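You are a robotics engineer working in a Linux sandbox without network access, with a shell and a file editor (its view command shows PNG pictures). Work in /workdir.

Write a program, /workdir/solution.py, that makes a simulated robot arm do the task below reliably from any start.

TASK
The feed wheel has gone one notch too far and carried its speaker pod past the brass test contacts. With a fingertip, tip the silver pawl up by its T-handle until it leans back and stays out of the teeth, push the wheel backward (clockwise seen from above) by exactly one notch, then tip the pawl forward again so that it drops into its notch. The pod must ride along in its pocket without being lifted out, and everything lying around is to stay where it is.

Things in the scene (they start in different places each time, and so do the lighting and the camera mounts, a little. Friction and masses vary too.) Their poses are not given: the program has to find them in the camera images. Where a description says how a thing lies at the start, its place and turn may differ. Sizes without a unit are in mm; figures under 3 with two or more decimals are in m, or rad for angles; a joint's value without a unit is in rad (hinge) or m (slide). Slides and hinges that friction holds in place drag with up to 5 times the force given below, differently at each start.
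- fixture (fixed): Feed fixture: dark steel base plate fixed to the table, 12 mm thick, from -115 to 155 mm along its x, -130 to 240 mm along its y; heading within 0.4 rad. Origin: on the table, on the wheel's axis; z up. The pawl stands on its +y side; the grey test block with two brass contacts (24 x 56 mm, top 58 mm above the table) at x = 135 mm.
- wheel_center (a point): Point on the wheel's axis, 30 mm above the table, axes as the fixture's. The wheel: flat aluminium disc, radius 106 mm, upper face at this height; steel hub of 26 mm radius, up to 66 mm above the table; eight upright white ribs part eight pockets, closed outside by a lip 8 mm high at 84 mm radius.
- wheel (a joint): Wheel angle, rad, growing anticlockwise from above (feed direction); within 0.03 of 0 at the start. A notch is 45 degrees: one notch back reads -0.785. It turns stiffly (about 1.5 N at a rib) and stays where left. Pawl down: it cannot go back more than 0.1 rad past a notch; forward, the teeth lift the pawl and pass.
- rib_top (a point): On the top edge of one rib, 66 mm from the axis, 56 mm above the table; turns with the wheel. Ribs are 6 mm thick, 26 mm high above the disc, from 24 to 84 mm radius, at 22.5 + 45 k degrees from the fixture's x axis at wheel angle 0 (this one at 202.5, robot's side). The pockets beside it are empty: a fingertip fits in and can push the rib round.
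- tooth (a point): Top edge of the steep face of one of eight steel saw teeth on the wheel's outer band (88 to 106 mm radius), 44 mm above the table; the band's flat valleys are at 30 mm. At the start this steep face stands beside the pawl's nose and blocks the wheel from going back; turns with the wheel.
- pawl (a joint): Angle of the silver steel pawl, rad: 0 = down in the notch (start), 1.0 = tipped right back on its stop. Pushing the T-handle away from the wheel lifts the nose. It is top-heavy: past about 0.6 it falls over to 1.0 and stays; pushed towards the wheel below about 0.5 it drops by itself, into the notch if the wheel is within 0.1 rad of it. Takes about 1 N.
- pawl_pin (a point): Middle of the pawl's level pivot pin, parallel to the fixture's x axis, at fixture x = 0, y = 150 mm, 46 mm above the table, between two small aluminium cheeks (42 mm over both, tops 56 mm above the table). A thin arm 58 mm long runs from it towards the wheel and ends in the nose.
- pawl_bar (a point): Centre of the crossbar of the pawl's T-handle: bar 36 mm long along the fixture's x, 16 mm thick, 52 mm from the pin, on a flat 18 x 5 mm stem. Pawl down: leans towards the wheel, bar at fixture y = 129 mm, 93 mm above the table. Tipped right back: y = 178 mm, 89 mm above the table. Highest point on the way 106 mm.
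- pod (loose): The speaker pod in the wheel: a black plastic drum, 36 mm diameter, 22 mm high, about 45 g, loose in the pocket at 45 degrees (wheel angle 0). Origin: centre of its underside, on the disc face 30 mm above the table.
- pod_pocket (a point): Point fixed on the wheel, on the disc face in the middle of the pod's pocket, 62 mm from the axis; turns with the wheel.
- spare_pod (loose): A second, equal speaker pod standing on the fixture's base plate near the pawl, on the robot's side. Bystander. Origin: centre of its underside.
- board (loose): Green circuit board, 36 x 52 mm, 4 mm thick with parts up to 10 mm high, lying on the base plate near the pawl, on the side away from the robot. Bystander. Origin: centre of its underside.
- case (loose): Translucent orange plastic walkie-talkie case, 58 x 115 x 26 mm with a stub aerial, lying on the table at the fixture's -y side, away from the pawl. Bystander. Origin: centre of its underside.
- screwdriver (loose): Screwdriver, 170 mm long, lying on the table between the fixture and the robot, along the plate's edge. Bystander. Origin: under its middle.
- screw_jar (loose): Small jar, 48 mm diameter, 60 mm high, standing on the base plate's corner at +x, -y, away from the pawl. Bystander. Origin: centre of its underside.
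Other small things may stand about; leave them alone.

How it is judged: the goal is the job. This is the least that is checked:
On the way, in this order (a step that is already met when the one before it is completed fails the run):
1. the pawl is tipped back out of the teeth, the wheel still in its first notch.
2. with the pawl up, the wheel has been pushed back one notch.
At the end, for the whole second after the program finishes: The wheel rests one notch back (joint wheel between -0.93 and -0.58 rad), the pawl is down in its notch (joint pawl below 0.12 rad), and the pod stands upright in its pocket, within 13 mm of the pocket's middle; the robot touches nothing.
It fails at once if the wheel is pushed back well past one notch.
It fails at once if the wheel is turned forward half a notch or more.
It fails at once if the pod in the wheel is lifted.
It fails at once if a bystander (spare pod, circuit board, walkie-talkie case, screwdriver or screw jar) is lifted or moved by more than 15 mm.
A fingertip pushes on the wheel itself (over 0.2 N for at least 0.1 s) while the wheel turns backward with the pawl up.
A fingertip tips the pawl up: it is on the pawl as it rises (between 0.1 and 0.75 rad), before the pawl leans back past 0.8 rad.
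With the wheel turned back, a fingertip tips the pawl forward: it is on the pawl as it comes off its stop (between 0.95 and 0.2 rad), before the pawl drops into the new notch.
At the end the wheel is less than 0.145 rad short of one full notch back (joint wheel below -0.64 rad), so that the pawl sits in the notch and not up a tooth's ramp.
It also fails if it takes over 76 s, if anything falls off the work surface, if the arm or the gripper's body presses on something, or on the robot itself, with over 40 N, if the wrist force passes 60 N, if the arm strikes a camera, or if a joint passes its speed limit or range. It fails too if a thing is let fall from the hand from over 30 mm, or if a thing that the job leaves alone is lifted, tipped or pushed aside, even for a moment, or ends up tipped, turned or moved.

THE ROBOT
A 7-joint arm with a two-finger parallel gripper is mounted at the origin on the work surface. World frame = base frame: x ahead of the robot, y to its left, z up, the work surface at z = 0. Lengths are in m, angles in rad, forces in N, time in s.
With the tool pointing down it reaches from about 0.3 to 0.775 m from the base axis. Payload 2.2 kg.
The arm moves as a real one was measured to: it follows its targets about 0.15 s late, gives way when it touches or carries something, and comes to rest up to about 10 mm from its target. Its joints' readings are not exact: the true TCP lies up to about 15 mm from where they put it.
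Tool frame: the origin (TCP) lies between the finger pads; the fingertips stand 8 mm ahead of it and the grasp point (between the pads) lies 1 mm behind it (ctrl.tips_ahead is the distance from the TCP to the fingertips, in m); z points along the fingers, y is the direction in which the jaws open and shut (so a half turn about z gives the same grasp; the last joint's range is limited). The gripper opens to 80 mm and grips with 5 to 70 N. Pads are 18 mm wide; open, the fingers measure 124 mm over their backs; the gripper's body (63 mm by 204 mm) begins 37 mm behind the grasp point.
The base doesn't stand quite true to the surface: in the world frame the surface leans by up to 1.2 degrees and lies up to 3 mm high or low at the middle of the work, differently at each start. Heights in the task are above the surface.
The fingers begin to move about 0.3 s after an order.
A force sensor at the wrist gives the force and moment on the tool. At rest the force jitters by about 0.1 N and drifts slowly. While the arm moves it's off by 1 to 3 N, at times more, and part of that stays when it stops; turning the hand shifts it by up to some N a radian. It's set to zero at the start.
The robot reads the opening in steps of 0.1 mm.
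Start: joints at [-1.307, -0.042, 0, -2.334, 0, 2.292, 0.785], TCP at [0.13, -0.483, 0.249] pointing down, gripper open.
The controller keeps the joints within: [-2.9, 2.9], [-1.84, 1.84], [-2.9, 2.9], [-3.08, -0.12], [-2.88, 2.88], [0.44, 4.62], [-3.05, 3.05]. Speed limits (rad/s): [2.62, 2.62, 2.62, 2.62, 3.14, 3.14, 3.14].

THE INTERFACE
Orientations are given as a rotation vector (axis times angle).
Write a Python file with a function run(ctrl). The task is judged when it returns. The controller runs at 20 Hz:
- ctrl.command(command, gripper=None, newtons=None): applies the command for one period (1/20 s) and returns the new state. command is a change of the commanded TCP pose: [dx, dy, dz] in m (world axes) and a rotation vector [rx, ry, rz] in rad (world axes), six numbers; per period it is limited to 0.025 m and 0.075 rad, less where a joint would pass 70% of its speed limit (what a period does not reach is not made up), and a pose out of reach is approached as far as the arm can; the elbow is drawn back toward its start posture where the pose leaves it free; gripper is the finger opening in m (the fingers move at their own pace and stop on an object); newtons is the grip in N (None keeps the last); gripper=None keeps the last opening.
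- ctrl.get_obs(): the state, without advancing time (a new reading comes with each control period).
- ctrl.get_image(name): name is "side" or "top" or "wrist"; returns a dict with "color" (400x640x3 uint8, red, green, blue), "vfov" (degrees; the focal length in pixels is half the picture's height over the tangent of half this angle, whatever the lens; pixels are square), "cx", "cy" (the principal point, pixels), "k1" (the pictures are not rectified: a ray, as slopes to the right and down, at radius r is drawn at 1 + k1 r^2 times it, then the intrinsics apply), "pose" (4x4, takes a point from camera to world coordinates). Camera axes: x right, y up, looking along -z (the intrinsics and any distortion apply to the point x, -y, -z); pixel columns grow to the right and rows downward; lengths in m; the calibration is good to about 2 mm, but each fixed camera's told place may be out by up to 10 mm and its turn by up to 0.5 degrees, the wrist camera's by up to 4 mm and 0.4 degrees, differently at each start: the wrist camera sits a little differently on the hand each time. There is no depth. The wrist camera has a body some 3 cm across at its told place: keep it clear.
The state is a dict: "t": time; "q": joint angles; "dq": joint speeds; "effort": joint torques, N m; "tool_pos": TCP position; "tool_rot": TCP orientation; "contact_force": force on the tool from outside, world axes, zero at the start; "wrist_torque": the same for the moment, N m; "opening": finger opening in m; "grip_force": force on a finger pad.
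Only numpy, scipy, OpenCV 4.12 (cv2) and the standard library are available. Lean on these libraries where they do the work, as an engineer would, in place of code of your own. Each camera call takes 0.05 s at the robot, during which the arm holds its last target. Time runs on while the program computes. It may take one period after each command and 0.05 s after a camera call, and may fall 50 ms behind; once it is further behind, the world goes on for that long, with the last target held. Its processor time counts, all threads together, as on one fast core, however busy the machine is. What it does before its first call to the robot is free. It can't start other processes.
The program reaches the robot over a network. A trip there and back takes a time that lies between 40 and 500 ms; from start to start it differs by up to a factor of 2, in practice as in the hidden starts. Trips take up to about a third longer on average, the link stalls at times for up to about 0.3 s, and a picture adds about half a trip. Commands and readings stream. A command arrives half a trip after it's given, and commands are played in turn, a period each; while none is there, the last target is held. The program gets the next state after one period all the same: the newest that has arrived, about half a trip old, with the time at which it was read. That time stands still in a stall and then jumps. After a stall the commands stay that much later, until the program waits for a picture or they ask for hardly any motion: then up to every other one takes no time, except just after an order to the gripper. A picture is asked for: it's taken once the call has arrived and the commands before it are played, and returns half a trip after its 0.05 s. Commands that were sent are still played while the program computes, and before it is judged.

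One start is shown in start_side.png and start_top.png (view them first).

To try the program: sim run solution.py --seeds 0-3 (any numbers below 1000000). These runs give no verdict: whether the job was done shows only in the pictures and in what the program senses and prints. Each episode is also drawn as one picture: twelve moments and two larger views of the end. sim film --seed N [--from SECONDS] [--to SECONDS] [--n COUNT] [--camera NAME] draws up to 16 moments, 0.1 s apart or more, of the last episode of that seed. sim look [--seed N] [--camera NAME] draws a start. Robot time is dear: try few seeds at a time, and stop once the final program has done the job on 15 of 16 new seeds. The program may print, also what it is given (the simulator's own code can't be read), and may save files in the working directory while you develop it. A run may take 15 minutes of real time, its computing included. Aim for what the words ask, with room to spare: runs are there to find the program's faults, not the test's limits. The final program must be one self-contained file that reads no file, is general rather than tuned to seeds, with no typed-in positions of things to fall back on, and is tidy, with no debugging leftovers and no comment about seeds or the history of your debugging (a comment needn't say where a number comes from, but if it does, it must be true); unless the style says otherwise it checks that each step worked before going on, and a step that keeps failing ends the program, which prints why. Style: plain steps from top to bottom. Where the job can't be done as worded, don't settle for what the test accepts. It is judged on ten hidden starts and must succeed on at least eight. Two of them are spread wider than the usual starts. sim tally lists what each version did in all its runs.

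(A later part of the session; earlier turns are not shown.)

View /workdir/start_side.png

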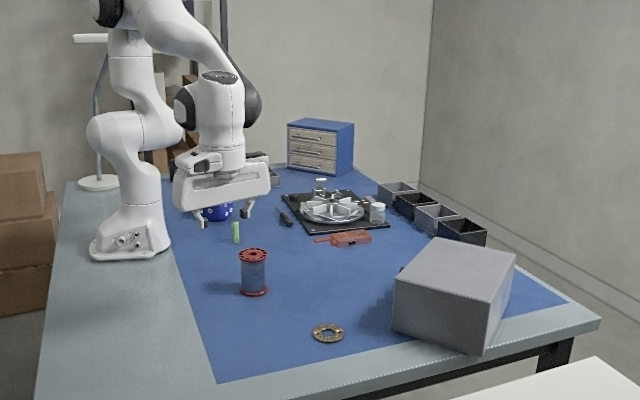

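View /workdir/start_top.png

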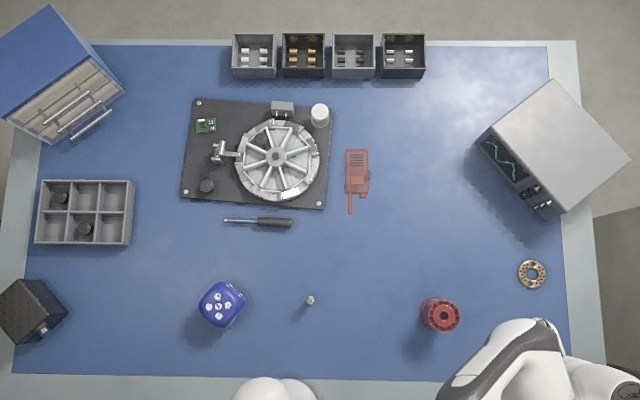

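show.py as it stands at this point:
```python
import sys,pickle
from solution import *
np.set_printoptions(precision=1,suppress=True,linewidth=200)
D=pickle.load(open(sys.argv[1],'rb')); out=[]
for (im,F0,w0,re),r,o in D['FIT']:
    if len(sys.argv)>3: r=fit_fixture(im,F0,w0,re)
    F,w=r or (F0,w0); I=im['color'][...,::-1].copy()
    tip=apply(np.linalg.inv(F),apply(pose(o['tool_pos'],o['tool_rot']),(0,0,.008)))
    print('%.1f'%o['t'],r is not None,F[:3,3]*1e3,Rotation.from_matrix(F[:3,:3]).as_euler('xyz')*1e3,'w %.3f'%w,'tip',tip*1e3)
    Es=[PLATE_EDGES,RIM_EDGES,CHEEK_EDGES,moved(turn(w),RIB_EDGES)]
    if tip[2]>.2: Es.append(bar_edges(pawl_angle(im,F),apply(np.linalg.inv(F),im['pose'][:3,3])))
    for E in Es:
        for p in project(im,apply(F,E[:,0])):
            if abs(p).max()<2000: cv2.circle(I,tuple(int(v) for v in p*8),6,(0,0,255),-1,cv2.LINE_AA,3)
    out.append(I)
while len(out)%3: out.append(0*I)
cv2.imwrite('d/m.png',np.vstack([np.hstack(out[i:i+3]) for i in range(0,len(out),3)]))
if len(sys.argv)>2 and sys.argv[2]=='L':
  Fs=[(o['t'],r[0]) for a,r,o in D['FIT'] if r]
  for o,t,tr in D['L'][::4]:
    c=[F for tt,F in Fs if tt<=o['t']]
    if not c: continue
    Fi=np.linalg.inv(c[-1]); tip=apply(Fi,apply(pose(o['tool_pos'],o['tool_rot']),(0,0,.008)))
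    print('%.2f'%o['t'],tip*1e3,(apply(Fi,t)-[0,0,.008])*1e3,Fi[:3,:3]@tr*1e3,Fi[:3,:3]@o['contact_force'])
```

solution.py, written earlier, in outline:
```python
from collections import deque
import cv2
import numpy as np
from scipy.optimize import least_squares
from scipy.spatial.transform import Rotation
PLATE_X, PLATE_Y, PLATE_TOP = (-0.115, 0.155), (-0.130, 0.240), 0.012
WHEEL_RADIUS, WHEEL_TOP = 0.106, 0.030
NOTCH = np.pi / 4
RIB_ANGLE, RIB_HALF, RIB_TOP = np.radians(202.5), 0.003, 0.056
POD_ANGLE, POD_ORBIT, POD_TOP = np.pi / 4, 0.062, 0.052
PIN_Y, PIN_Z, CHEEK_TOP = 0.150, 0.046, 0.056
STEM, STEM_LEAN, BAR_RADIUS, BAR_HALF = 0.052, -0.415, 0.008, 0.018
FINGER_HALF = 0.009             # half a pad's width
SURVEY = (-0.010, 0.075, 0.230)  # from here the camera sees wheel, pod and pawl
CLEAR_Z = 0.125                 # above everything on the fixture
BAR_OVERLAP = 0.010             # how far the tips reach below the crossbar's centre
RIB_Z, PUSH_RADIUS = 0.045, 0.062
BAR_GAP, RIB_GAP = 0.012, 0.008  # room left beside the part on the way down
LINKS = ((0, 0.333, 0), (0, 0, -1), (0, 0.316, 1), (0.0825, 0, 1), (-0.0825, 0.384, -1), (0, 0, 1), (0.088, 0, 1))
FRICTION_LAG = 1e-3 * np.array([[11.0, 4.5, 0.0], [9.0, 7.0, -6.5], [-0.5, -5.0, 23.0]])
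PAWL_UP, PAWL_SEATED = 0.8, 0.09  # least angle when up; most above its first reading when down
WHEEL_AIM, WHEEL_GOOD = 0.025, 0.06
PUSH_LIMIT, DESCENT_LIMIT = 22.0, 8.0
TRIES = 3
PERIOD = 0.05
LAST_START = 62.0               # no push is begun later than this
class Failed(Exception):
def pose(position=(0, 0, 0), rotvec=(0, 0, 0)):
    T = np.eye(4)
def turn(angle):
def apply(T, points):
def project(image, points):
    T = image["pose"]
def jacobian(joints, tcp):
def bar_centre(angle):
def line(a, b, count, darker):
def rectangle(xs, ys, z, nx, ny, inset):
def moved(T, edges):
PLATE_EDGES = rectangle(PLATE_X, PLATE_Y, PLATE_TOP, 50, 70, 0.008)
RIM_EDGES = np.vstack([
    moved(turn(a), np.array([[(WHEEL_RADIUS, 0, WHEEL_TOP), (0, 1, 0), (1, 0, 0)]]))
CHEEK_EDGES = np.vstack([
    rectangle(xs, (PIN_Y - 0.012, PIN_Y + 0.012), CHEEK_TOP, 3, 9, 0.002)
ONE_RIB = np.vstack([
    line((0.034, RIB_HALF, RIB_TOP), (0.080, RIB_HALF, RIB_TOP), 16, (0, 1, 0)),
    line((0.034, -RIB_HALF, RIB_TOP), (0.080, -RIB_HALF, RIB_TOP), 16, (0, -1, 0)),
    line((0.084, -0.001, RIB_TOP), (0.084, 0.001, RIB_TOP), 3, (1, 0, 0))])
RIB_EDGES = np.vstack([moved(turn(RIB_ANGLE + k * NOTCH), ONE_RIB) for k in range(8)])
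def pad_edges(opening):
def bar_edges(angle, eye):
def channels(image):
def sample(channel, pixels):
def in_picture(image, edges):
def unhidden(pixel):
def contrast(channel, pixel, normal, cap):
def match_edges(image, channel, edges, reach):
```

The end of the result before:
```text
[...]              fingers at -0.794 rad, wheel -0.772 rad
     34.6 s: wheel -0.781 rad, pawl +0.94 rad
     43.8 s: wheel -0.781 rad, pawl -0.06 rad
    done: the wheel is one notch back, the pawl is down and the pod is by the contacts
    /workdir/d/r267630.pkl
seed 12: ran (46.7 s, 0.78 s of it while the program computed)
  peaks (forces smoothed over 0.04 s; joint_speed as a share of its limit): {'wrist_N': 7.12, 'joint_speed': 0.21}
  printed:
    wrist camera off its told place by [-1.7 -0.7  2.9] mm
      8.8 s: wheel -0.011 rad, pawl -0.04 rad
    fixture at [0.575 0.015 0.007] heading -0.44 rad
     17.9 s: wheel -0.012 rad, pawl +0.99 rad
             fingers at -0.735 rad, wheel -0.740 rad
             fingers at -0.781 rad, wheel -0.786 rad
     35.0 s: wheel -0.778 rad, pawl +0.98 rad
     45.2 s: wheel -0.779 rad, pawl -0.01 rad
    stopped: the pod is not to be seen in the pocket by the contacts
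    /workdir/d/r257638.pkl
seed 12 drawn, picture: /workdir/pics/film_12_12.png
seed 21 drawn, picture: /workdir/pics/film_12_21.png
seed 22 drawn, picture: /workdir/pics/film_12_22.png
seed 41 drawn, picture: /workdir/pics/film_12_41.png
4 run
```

```bash
cd /workdir; cat > sv.py <<'E'
import sys,pickle
from solution import *
np.set_printoptions(precision=0,suppress=True,linewidth=200)
rows=[]
for f in sys.argv[1:]:
    D=pickle.load(open('d/r%s.pkl'%f,'rb')); out=[]
    for (im,F0,w0,ov),r,o in D['FIT'][1:]:
        if ov is not True: continue
        F,w=r; I=cv2.resize(im['color'][:330,240:460,::-1],None,fx=2,fy=2,interpolation=cv2.INTER_CUBIC)
        a=pawl_angle(im,F); patch = np.mgrid[-3:4, -3:4, 0:1].reshape(3, -1).T * 0.004 + (POD_ORBIT, 0, POD_TOP)
        px=np.array([project(im, apply(F @ turn(POD_ANGLE + w + k * NOTCH), patch)) for k in range(8)]); print(f,'%.2f'%a,np.median(sample(channels(im)[0], px), 1),unhidden(px.mean(1))*1)
        for p in np.vstack([project(im,apply(F,bar_edges(0 if a<.5 else 1,apply(np.linalg.inv(F),im['pose'][:3,3]))[::2,0])),px[0][::6]]):
            cv2.circle(I,tuple(int(v) for v in ((p-(240,0))*2+.5)*8),6,(0,0,255),-1,cv2.LINE_AA,3)
        out.append(I)
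    rows.append(np.hstack(out[:4]))
cv2.imwrite('d/m.png',np.vstack(rows))
E
python3 sv.py 309466 248148 257638; python3 sv.py 267630 238519 276875; python3 sv.py 309466 248148 257638 >/dev/null
```

View /workdir/d/m.png

```text
309466 -0.10 [ 92. 163. 152. 167. 170. 107.  31. 152.] [1 1 1 1 1 0 0 1]
309466 0.89 [ 92. 158. 157. 169. 166. 104. 122. 151.] [1 1 1 1 1 0 0 1]
309466 0.86 [ 83. 162. 161. 157. 169. 163.  92.  32.] [1 1 1 1 1 0 0 0]
309466 -0.09 [ 83. 160. 162. 157. 168. 170. 107. 122.] [1 1 1 1 1 1 0 0]
248148 -0.10 [138. 221. 200. 140. 156.  91.  31. 250.] [1 1 1 1 1 0 0 1]
248148 0.91 [135. 215. 199. 143. 151.  69. 202. 248.] [1 1 1 1 1 0 0 1]
248148 0.91 [129. 207. 216. 200. 137. 148.  91.  33.] [1 1 1 1 1 0 0 0]
248148 -0.06 [127. 206. 215. 199. 143. 162.  87. 213.] [1 1 1 1 1 1 0 0]
257638 -0.04 [121. 165. 149. 125. 153. 112.  29. 245.] [1 1 1 1 1 0 0 1]
257638 0.99 [120. 165. 146. 125. 153. 109. 241. 229.] [1 1 1 1 1 0 0 1]
257638 0.98 [140. 177. 167. 150. 130. 159.  31. 110.] [1 1 1 1 1 0 0 0]
257638 -0.01 [139. 174. 161. 144. 124. 153. 108. 241.] [1 1 1 1 1 1 0 0]
267630 -0.05 [ 84. 176. 167. 160. 167. 190.  68. 167.] [1 1 1 1 1 0 0 1]
267630 0.94 [ 86. 176. 168. 162. 169. 180. 165. 172.] [1 1 1 1 1 0 0 1]
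267630 0.94 [ 81. 171. 172. 166. 164. 173.  82.  70.] [1 1 1 1 1 0 0 0]
267630 -0.06 [ 82. 174. 172. 167. 162. 168. 181. 169.] [1 1 1 1 1 1 0 0]
238519 -0.07 [ 83. 173. 165. 153. 157. 102. 139. 181.] [1 1 1 1 1 0 0 1]
238519 0.93 [ 84. 174. 164. 152. 156.  73. 157. 181.] [1 1 1 1 1 0 0 1]
238519 0.94 [ 86. 179. 174. 167. 157. 156.  97.  74.] [1 1 1 1 1 0 0 0]
238519 -0.06 [ 84. 176. 173. 166. 154. 158.  73. 163.] [1 1 1 1 1 1 0 0]
276875 -0.06 [ 79. 190. 209. 202. 178. 195. 158. 168.] [1 1 1 1 0 0 0 1]
276875 0.96 [ 79. 190. 210. 200. 172. 166. 172. 166.] [1 1 1 1 0 0 0 1]
276875 0.96 [ 75. 182. 189. 207. 203. 177. 182.  77.] [1 1 1 1 1 0 0 0]
276875 -0.06 [ 75. 181. 189. 206. 202. 174. 181. 170.] [1 1 1 1 1 1 0 0]
```

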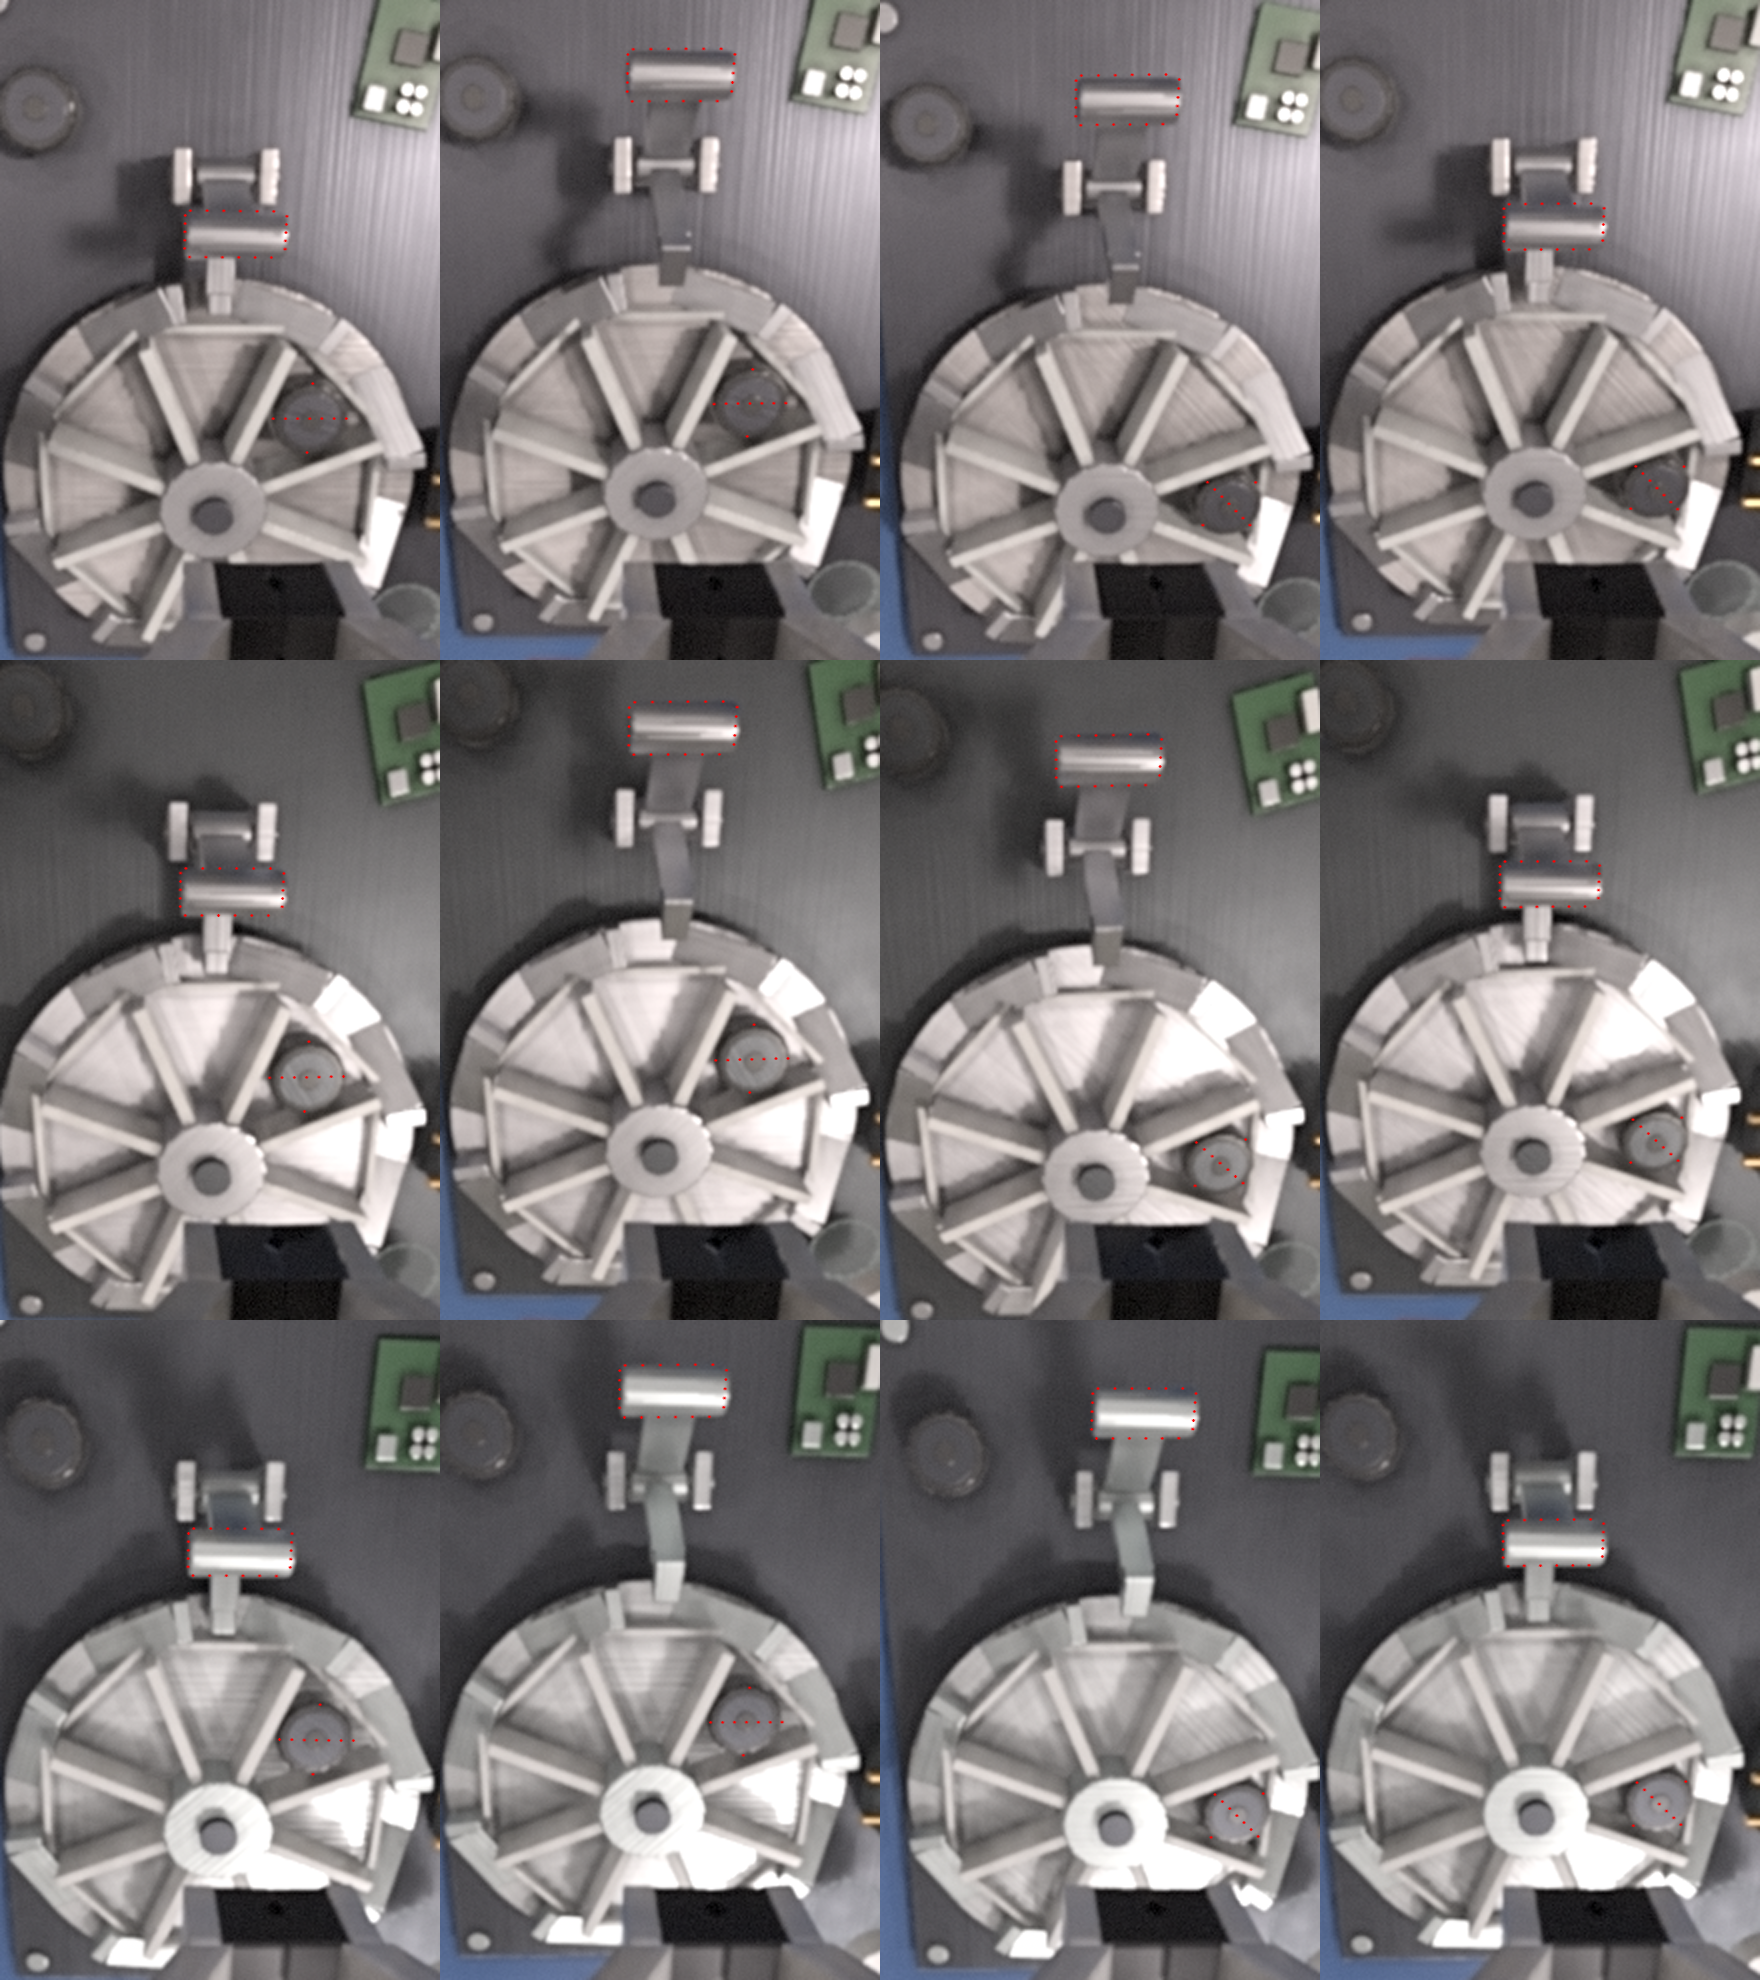

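```bash
cd /workdir; cat > off5.py <<'E'
import glob,pickle
from solution import *
np.set_printoptions(precision=2,suppress=True,linewidth=200)
POD=np.vstack([moved(turn(a), np.array([[(.018, 0, POD_TOP), (0, 1, 0), (-1, 0, 0)]])) for a in np.linspace(0, 2 * np.pi, 32, endpoint=False)])
for f in sorted(glob.glob('d/r*.pkl')):
    D=pickle.load(open(f,'rb'))
    for (im,F0,w0,ov),r,o in D['FIT'][1:]:
        if ov is not True: continue
        F,w=r; b=channels(im)[0]; eye=apply(np.linalg.inv(F),im['pose'][:3,3]); A=np.arange(-.15,1.15,.01); S=[]
        for a in A:
            E=bar_edges(a,eye); p,t,n=in_picture(im,moved(F,E)); end=abs(E[:,2,0])>.5
            c=contrast(b,p[None],n,20)[0]
            wide=np.mean([sample(b,(p-k*n)[None])-sample(b,(p+k*n)[None]) for k in (1,2,3,4)],0)[0]
            S.append([c.mean(),c[end].mean(),abs(c).mean(),np.tanh(wide/60).mean(),np.tanh(wide/60)[end].mean(),abs(c[~end]).mean()+np.tanh(wide/60)[end].mean()*2])
        sh=np.mgrid[-6:7,-6:7,0:1].reshape(3,-1).T*.0015; sc=[]
        for k in range(4):
            T=F@turn(POD_ANGLE+w+k*NOTCH)@pose((POD_ORBIT,0,0)); E=moved(T,POD); n=in_picture(im,E)[2]
            c=contrast(b,project(im,E[:,0]+(sh@T[:3,:3].T)[:,None]),n,10); s=abs(c).mean(1); s2=abs(c.mean(1)); sc.append((s.max(),s2.max()))
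        print(f,A[np.argmax(S,0)],np.array(sc).T.ravel())
E
python3 off5.py; python3 show.py d/r248148.pkl L | awk 'NR<11 || ($1>24 && $1<32)'
```

```text
d/r238519.pkl [-0.07 -0.02 -0.05 -0.07 -0.03 -0.05] [0.83 0.82 0.85 0.92 0.66 0.56 0.36 0.51]
d/r238519.pkl [0.93 0.94 0.9  0.91 0.94 0.91] [0.79 0.82 0.83 0.91 0.63 0.53 0.35 0.48]
d/r238519.pkl [0.94 0.96 0.9  0.92 0.95 0.91] [0.93 0.85 0.83 0.82 0.85 0.4  0.5  0.37]
d/r238519.pkl [-0.06  0.   -0.03 -0.07 -0.02 -0.03] [0.94 0.85 0.82 0.82 0.87 0.4  0.54 0.37]
d/r248148.pkl [-0.1  -0.04  0.06 -0.09 -0.04 -0.13] [0.98 0.79 0.84 0.88 0.51 0.77 0.72 0.5 ]
d/r248148.pkl [0.91 0.95 0.91 0.9  0.96 0.91] [0.95 0.82 0.87 0.88 0.54 0.82 0.74 0.52]
d/r248148.pkl [0.91 0.95 0.92 0.91 0.96 0.92] [0.93 0.8  0.81 0.86 0.55 0.75 0.81 0.69]
d/r248148.pkl [-0.06 -0.05 -0.12 -0.07 -0.04 -0.11] [0.95 0.8  0.83 0.86 0.58 0.73 0.8  0.71]
d/r257638.pkl [-0.04 -0.05 -0.01 -0.04 -0.04 -0.01] [0.91 0.73 0.86 0.85 0.58 0.57 0.6  0.62]
d/r257638.pkl [0.99 0.97 0.99 0.98 0.97 0.99] [0.91 0.73 0.86 0.85 0.61 0.59 0.57 0.6 ]
d/r257638.pkl [0.98 0.97 0.93 0.97 0.97 0.93] [0.96 0.75 0.75 0.83 0.42 0.63 0.62 0.56]
d/r257638.pkl [-0.01 -0.04 -0.01 -0.03 -0.04 -0.02] [0.96 0.73 0.74 0.85 0.41 0.61 0.6  0.54]
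d/r267630.pkl [-0.05 -0.03 -0.03 -0.06 -0.04 -0.03] [0.8  0.82 0.83 0.89 0.62 0.49 0.38 0.48]
d/r267630.pkl [0.94 0.94 0.9  0.91 0.95 0.92] [0.83 0.82 0.84 0.89 0.64 0.5  0.38 0.5 ]
d/r267630.pkl [0.94 0.92 0.9  0.92 0.94 0.92] [0.93 0.84 0.83 0.81 0.88 0.42 0.48 0.39]
d/r267630.pkl [-0.06 -0.02 -0.03 -0.05 -0.03 -0.03] [0.95 0.86 0.81 0.85 0.88 0.42 0.5  0.39]
d/r276875.pkl [-0.06  0.01 -0.06 -0.05  0.   -0.06] [0.92 0.76 0.78 0.78 0.86 0.54 0.58 0.46]
d/r276875.pkl [0.96 0.98 0.96 0.95 0.98 0.96] [0.93 0.79 0.78 0.78 0.85 0.61 0.57 0.45]
d/r276875.pkl [0.96 0.96 0.96 0.95 0.96 0.96] [0.97 0.83 0.78 0.8  0.97 0.37 0.65 0.6 ]
d/r276875.pkl [-0.06  0.   -0.02 -0.04 -0.02 -0.02] [0.98 0.85 0.77 0.79 0.98 0.33 0.67 0.59]
d/r309466.pkl [-0.11 -0.04  0.1  -0.11 -0.06 -0.11] [0.85 0.83 0.82 0.83 0.48 0.5  0.46 0.58]
d/r309466.pkl [0.89 0.91 0.99 0.88 0.91 0.9 ] [0.83 0.8  0.82 0.83 0.42 0.51 0.51 0.58]
d/r309466.pkl [0.86 0.06 0.98 0.87 0.89 0.89] [0.89 0.88 0.82 0.83 0.73 0.59 0.58 0.53]
d/r309466.pkl [-0.11 -0.02  0.07 -0.1  -0.06 -0.14] [0.89 0.83 0.81 0.82 0.7  0.56 0.54 0.51]
7.8 True [615.1 -40.3   8.5] [-51.6  -7.9 371.6] w 0.020 tip [-16.9  63.2 253.1]
9.2 True [615.5 -38.7   8.9] [-49.9 -11.3 375.1] w 0.020 tip [ -8.5  75.1 224.3]
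10.9 True [614.4 -34.9   9.9] [-49.9 -11.3 375.2] w 0.020 tip [ -1.2  97.5 119.7]
17.4 True [615.6 -38.4   8.7] [-45.7 -11.  374.4] w 0.020 tip [-11.5  76.7 232. ]
19.7 True [612.3 -36.    7.1] [-45.6 -11.2 369.9] w 0.029 tip [-48.  -48.8 125.3]
27.0 True [611.2 -34.2   7.3] [-45.7 -11.1 373.1] w -0.751 tip [-61.5   9.2  44.8]
28.3 True [611.  -33.9   7.5] [-45.6 -11.2 370.9] w -0.776 tip [-61.2  10.7  44.5]
33.3 True [615.7 -38.8   8.6] [-46.8 -10.7 375. ] w -0.751 tip [ -9.8  81.7 229.5]
35.2 True [616.7 -32.6  11.3] [-46.8 -10.6 376. ] w -0.751 tip [ -1.6 202.2 120.2]
41.9 True [615.8 -38.6   8.9] [-49.2 -12.1 375.2] w -0.751 tip [ -8.4  77.4 235.2]
24.18 [-62.3 -17.2  45.4] [-63.   -4.2  45. ] [2.3 0.3 1. ] [-2.9 -2.3  1.3]
24.38 [-63.6 -11.3  45.5] [-63.1   0.7  45. ] [2.7 0.5 0.9] [-3.3 -4.3  1.2]
24.57 [-64.3  -5.6  45.5] [-63.    4.7  45. ] [3.1 0.6 0.7] [-4.2 -3.6  2.7]
24.77 [-64.2  -0.7  45.4] [-62.7   7.7  45. ] [3.5 0.7 0.6] [-3.7 -3.   1.4]
24.97 [-63.8   2.9  45.3] [-62.5   9.3  45. ] [3.7 0.7 0.4] [-3.4 -3.2  2.1]
25.18 [-63.4   5.2  45.1] [-62.4   9.5  45. ] [3.9 0.6 0.4] [-3.5 -2.4  1.7]
25.38 [-63.3   5.5  45.1] [-62.4   9.5  45. ] [4.  1.  0.4] [-3.2 -2.4  1.5]
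25.57 [-63.4   5.6  45. ] [-62.4   9.5  45. ] [4.3 2.  0.3] [-3.5 -2.6  1.7]
25.77 [-63.4   5.6  45.1] [-62.4   9.5  45. ] [4.5 3.2 0.3] [-3.6 -2.7  1.7]
25.90 [-63.3   6.1  45. ] [-62.4   9.5  45. ] [4.8 4.3 0.3] [-3.5 -2.5  1.7]
26.17 [-62.7   8.4  45.1] [-62.4   9.5  45. ] [5.  5.  0.3] [-4.2 -2.4  2. ]
26.38 [-62.4   9.5  45.1] [-62.4   9.5  45. ] [5.  5.2 0.3] [-3.9 -2.6  1.7]
26.57 [-62.1  10.6  45.1] [-62.4   9.5  45. ] [5.  5.1 0.3] [-3.9 -2.4  1.8]
27.11 [-61.5   9.3  44.8] [-62.    7.9  44.7] [4.9 4.7 0.3] [-3.7 -2.3  1.9]
27.32 [-61.5   9.3  44.8] [-61.8   8.9  44.7] [4.7 4.4 0.2] [-3.6 -2.3  1.7]
27.52 [-61.5   9.6  44.8] [-61.7   9.7  44.7] [4.7 4.4 0.2] [-3.9 -2.2  2.4]
27.73 [-61.4  10.6  44.8] [-61.7   9.7  44.7] [4.7 4.4 0.2] [-3.6 -2.7  1.9]
28.40 [-61.2  10.7  44.5] [-62.2   8.1  44.4] [4.6 4.  0.2] [-3.4 -2.2  1.7]
28.61 [-61.2  10.5  44.5] [-64.2   3.   44.4] [4.4 3.6 0.2] [-2.1 -1.1  0.4]
28.79 [-61.5   9.2  44.5] [-64.6   1.9  44.4] [4.3 3.4 0.2] [ 0.2 -0.4  0.1]
28.99 [-63.2   5.8  44.2] [-64.6   1.9  44.4] [4.3 3.3 0.2] [-0.2 -0.6 -0. ]
29.21 [-62.8   6.5  44.2] [-64.6   1.9  44.4] [4.1 2.9 0.2] [ 0.  -0.4  0.1]
29.41 [-62.9   6.4  44.2] [-64.6   1.9  44.4] [3.6 1.6 0.3] [-0.3 -0.2 -0.4]
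29.60 [-63.3   5.1  44.2] [-64.6   1.9  44.4] [3.1 0.4 0.4] [ 0.1 -0.1 -0.2]
29.80 [-63.9   3.7  44.2] [-64.6   1.9  44.4] [ 2.8 -0.4  0.4] [ 0.1 -0.5 -0.3]
30.00 [-64.1   2.8  44.2] [-64.6   1.9  44.4] [ 2.6 -0.8  0.5] [ 0.1 -0.5 -0.4]
30.20 [-64.3   2.3  44.2] [-64.6   1.9  49.2] [ 2.5 -0.9  0.5] [-0.  -0.4 -0. ]
30.40 [-63.7   2.2  45.4] [-64.6   1.9  61.5] [ 2.5 -0.9  0.5] [ 0.1 -0.1 -0. ]
30.61 [-60.8   1.1  55. ] [-64.6   1.9  78. ] [ 2.5 -0.9  0.5] [ 0.7  0.2 -0.5]
30.81 [-58.7   0.2  71.7] [-64.6   1.9  95.8] [ 2.5 -0.9  0.5] [ 0.5 -0.9  1. ]
31.00 [-58.   -0.   89.3] [-64.6   1.9 111.6] [ 2.5 -0.9  0.5] [-1.  -0.6  0.4]
31.20 [-58.5   0.4 106.3] [-64.6   1.9 122.2] [ 2.5 -0.9  0.5] [-0.6 -0.1  0.5]
31.40 [-59.3   0.8 119.3] [-64.3   2.3 125.6] [ 2.5 -0.9  0.5] [-0.   0.1  0.1]
31.61 [-60.3   1.4 125. ] [-58.   10.7 137.7] [ 2.5 -0.9  0.5] [-0.8 -0.5 -0.2]
31.80 [-56.8   6.9 129.1] [-46.1  26.7 160.7] [ 2.5 -0.9  0.5] [-0.3 -0.9 -1.6]
```

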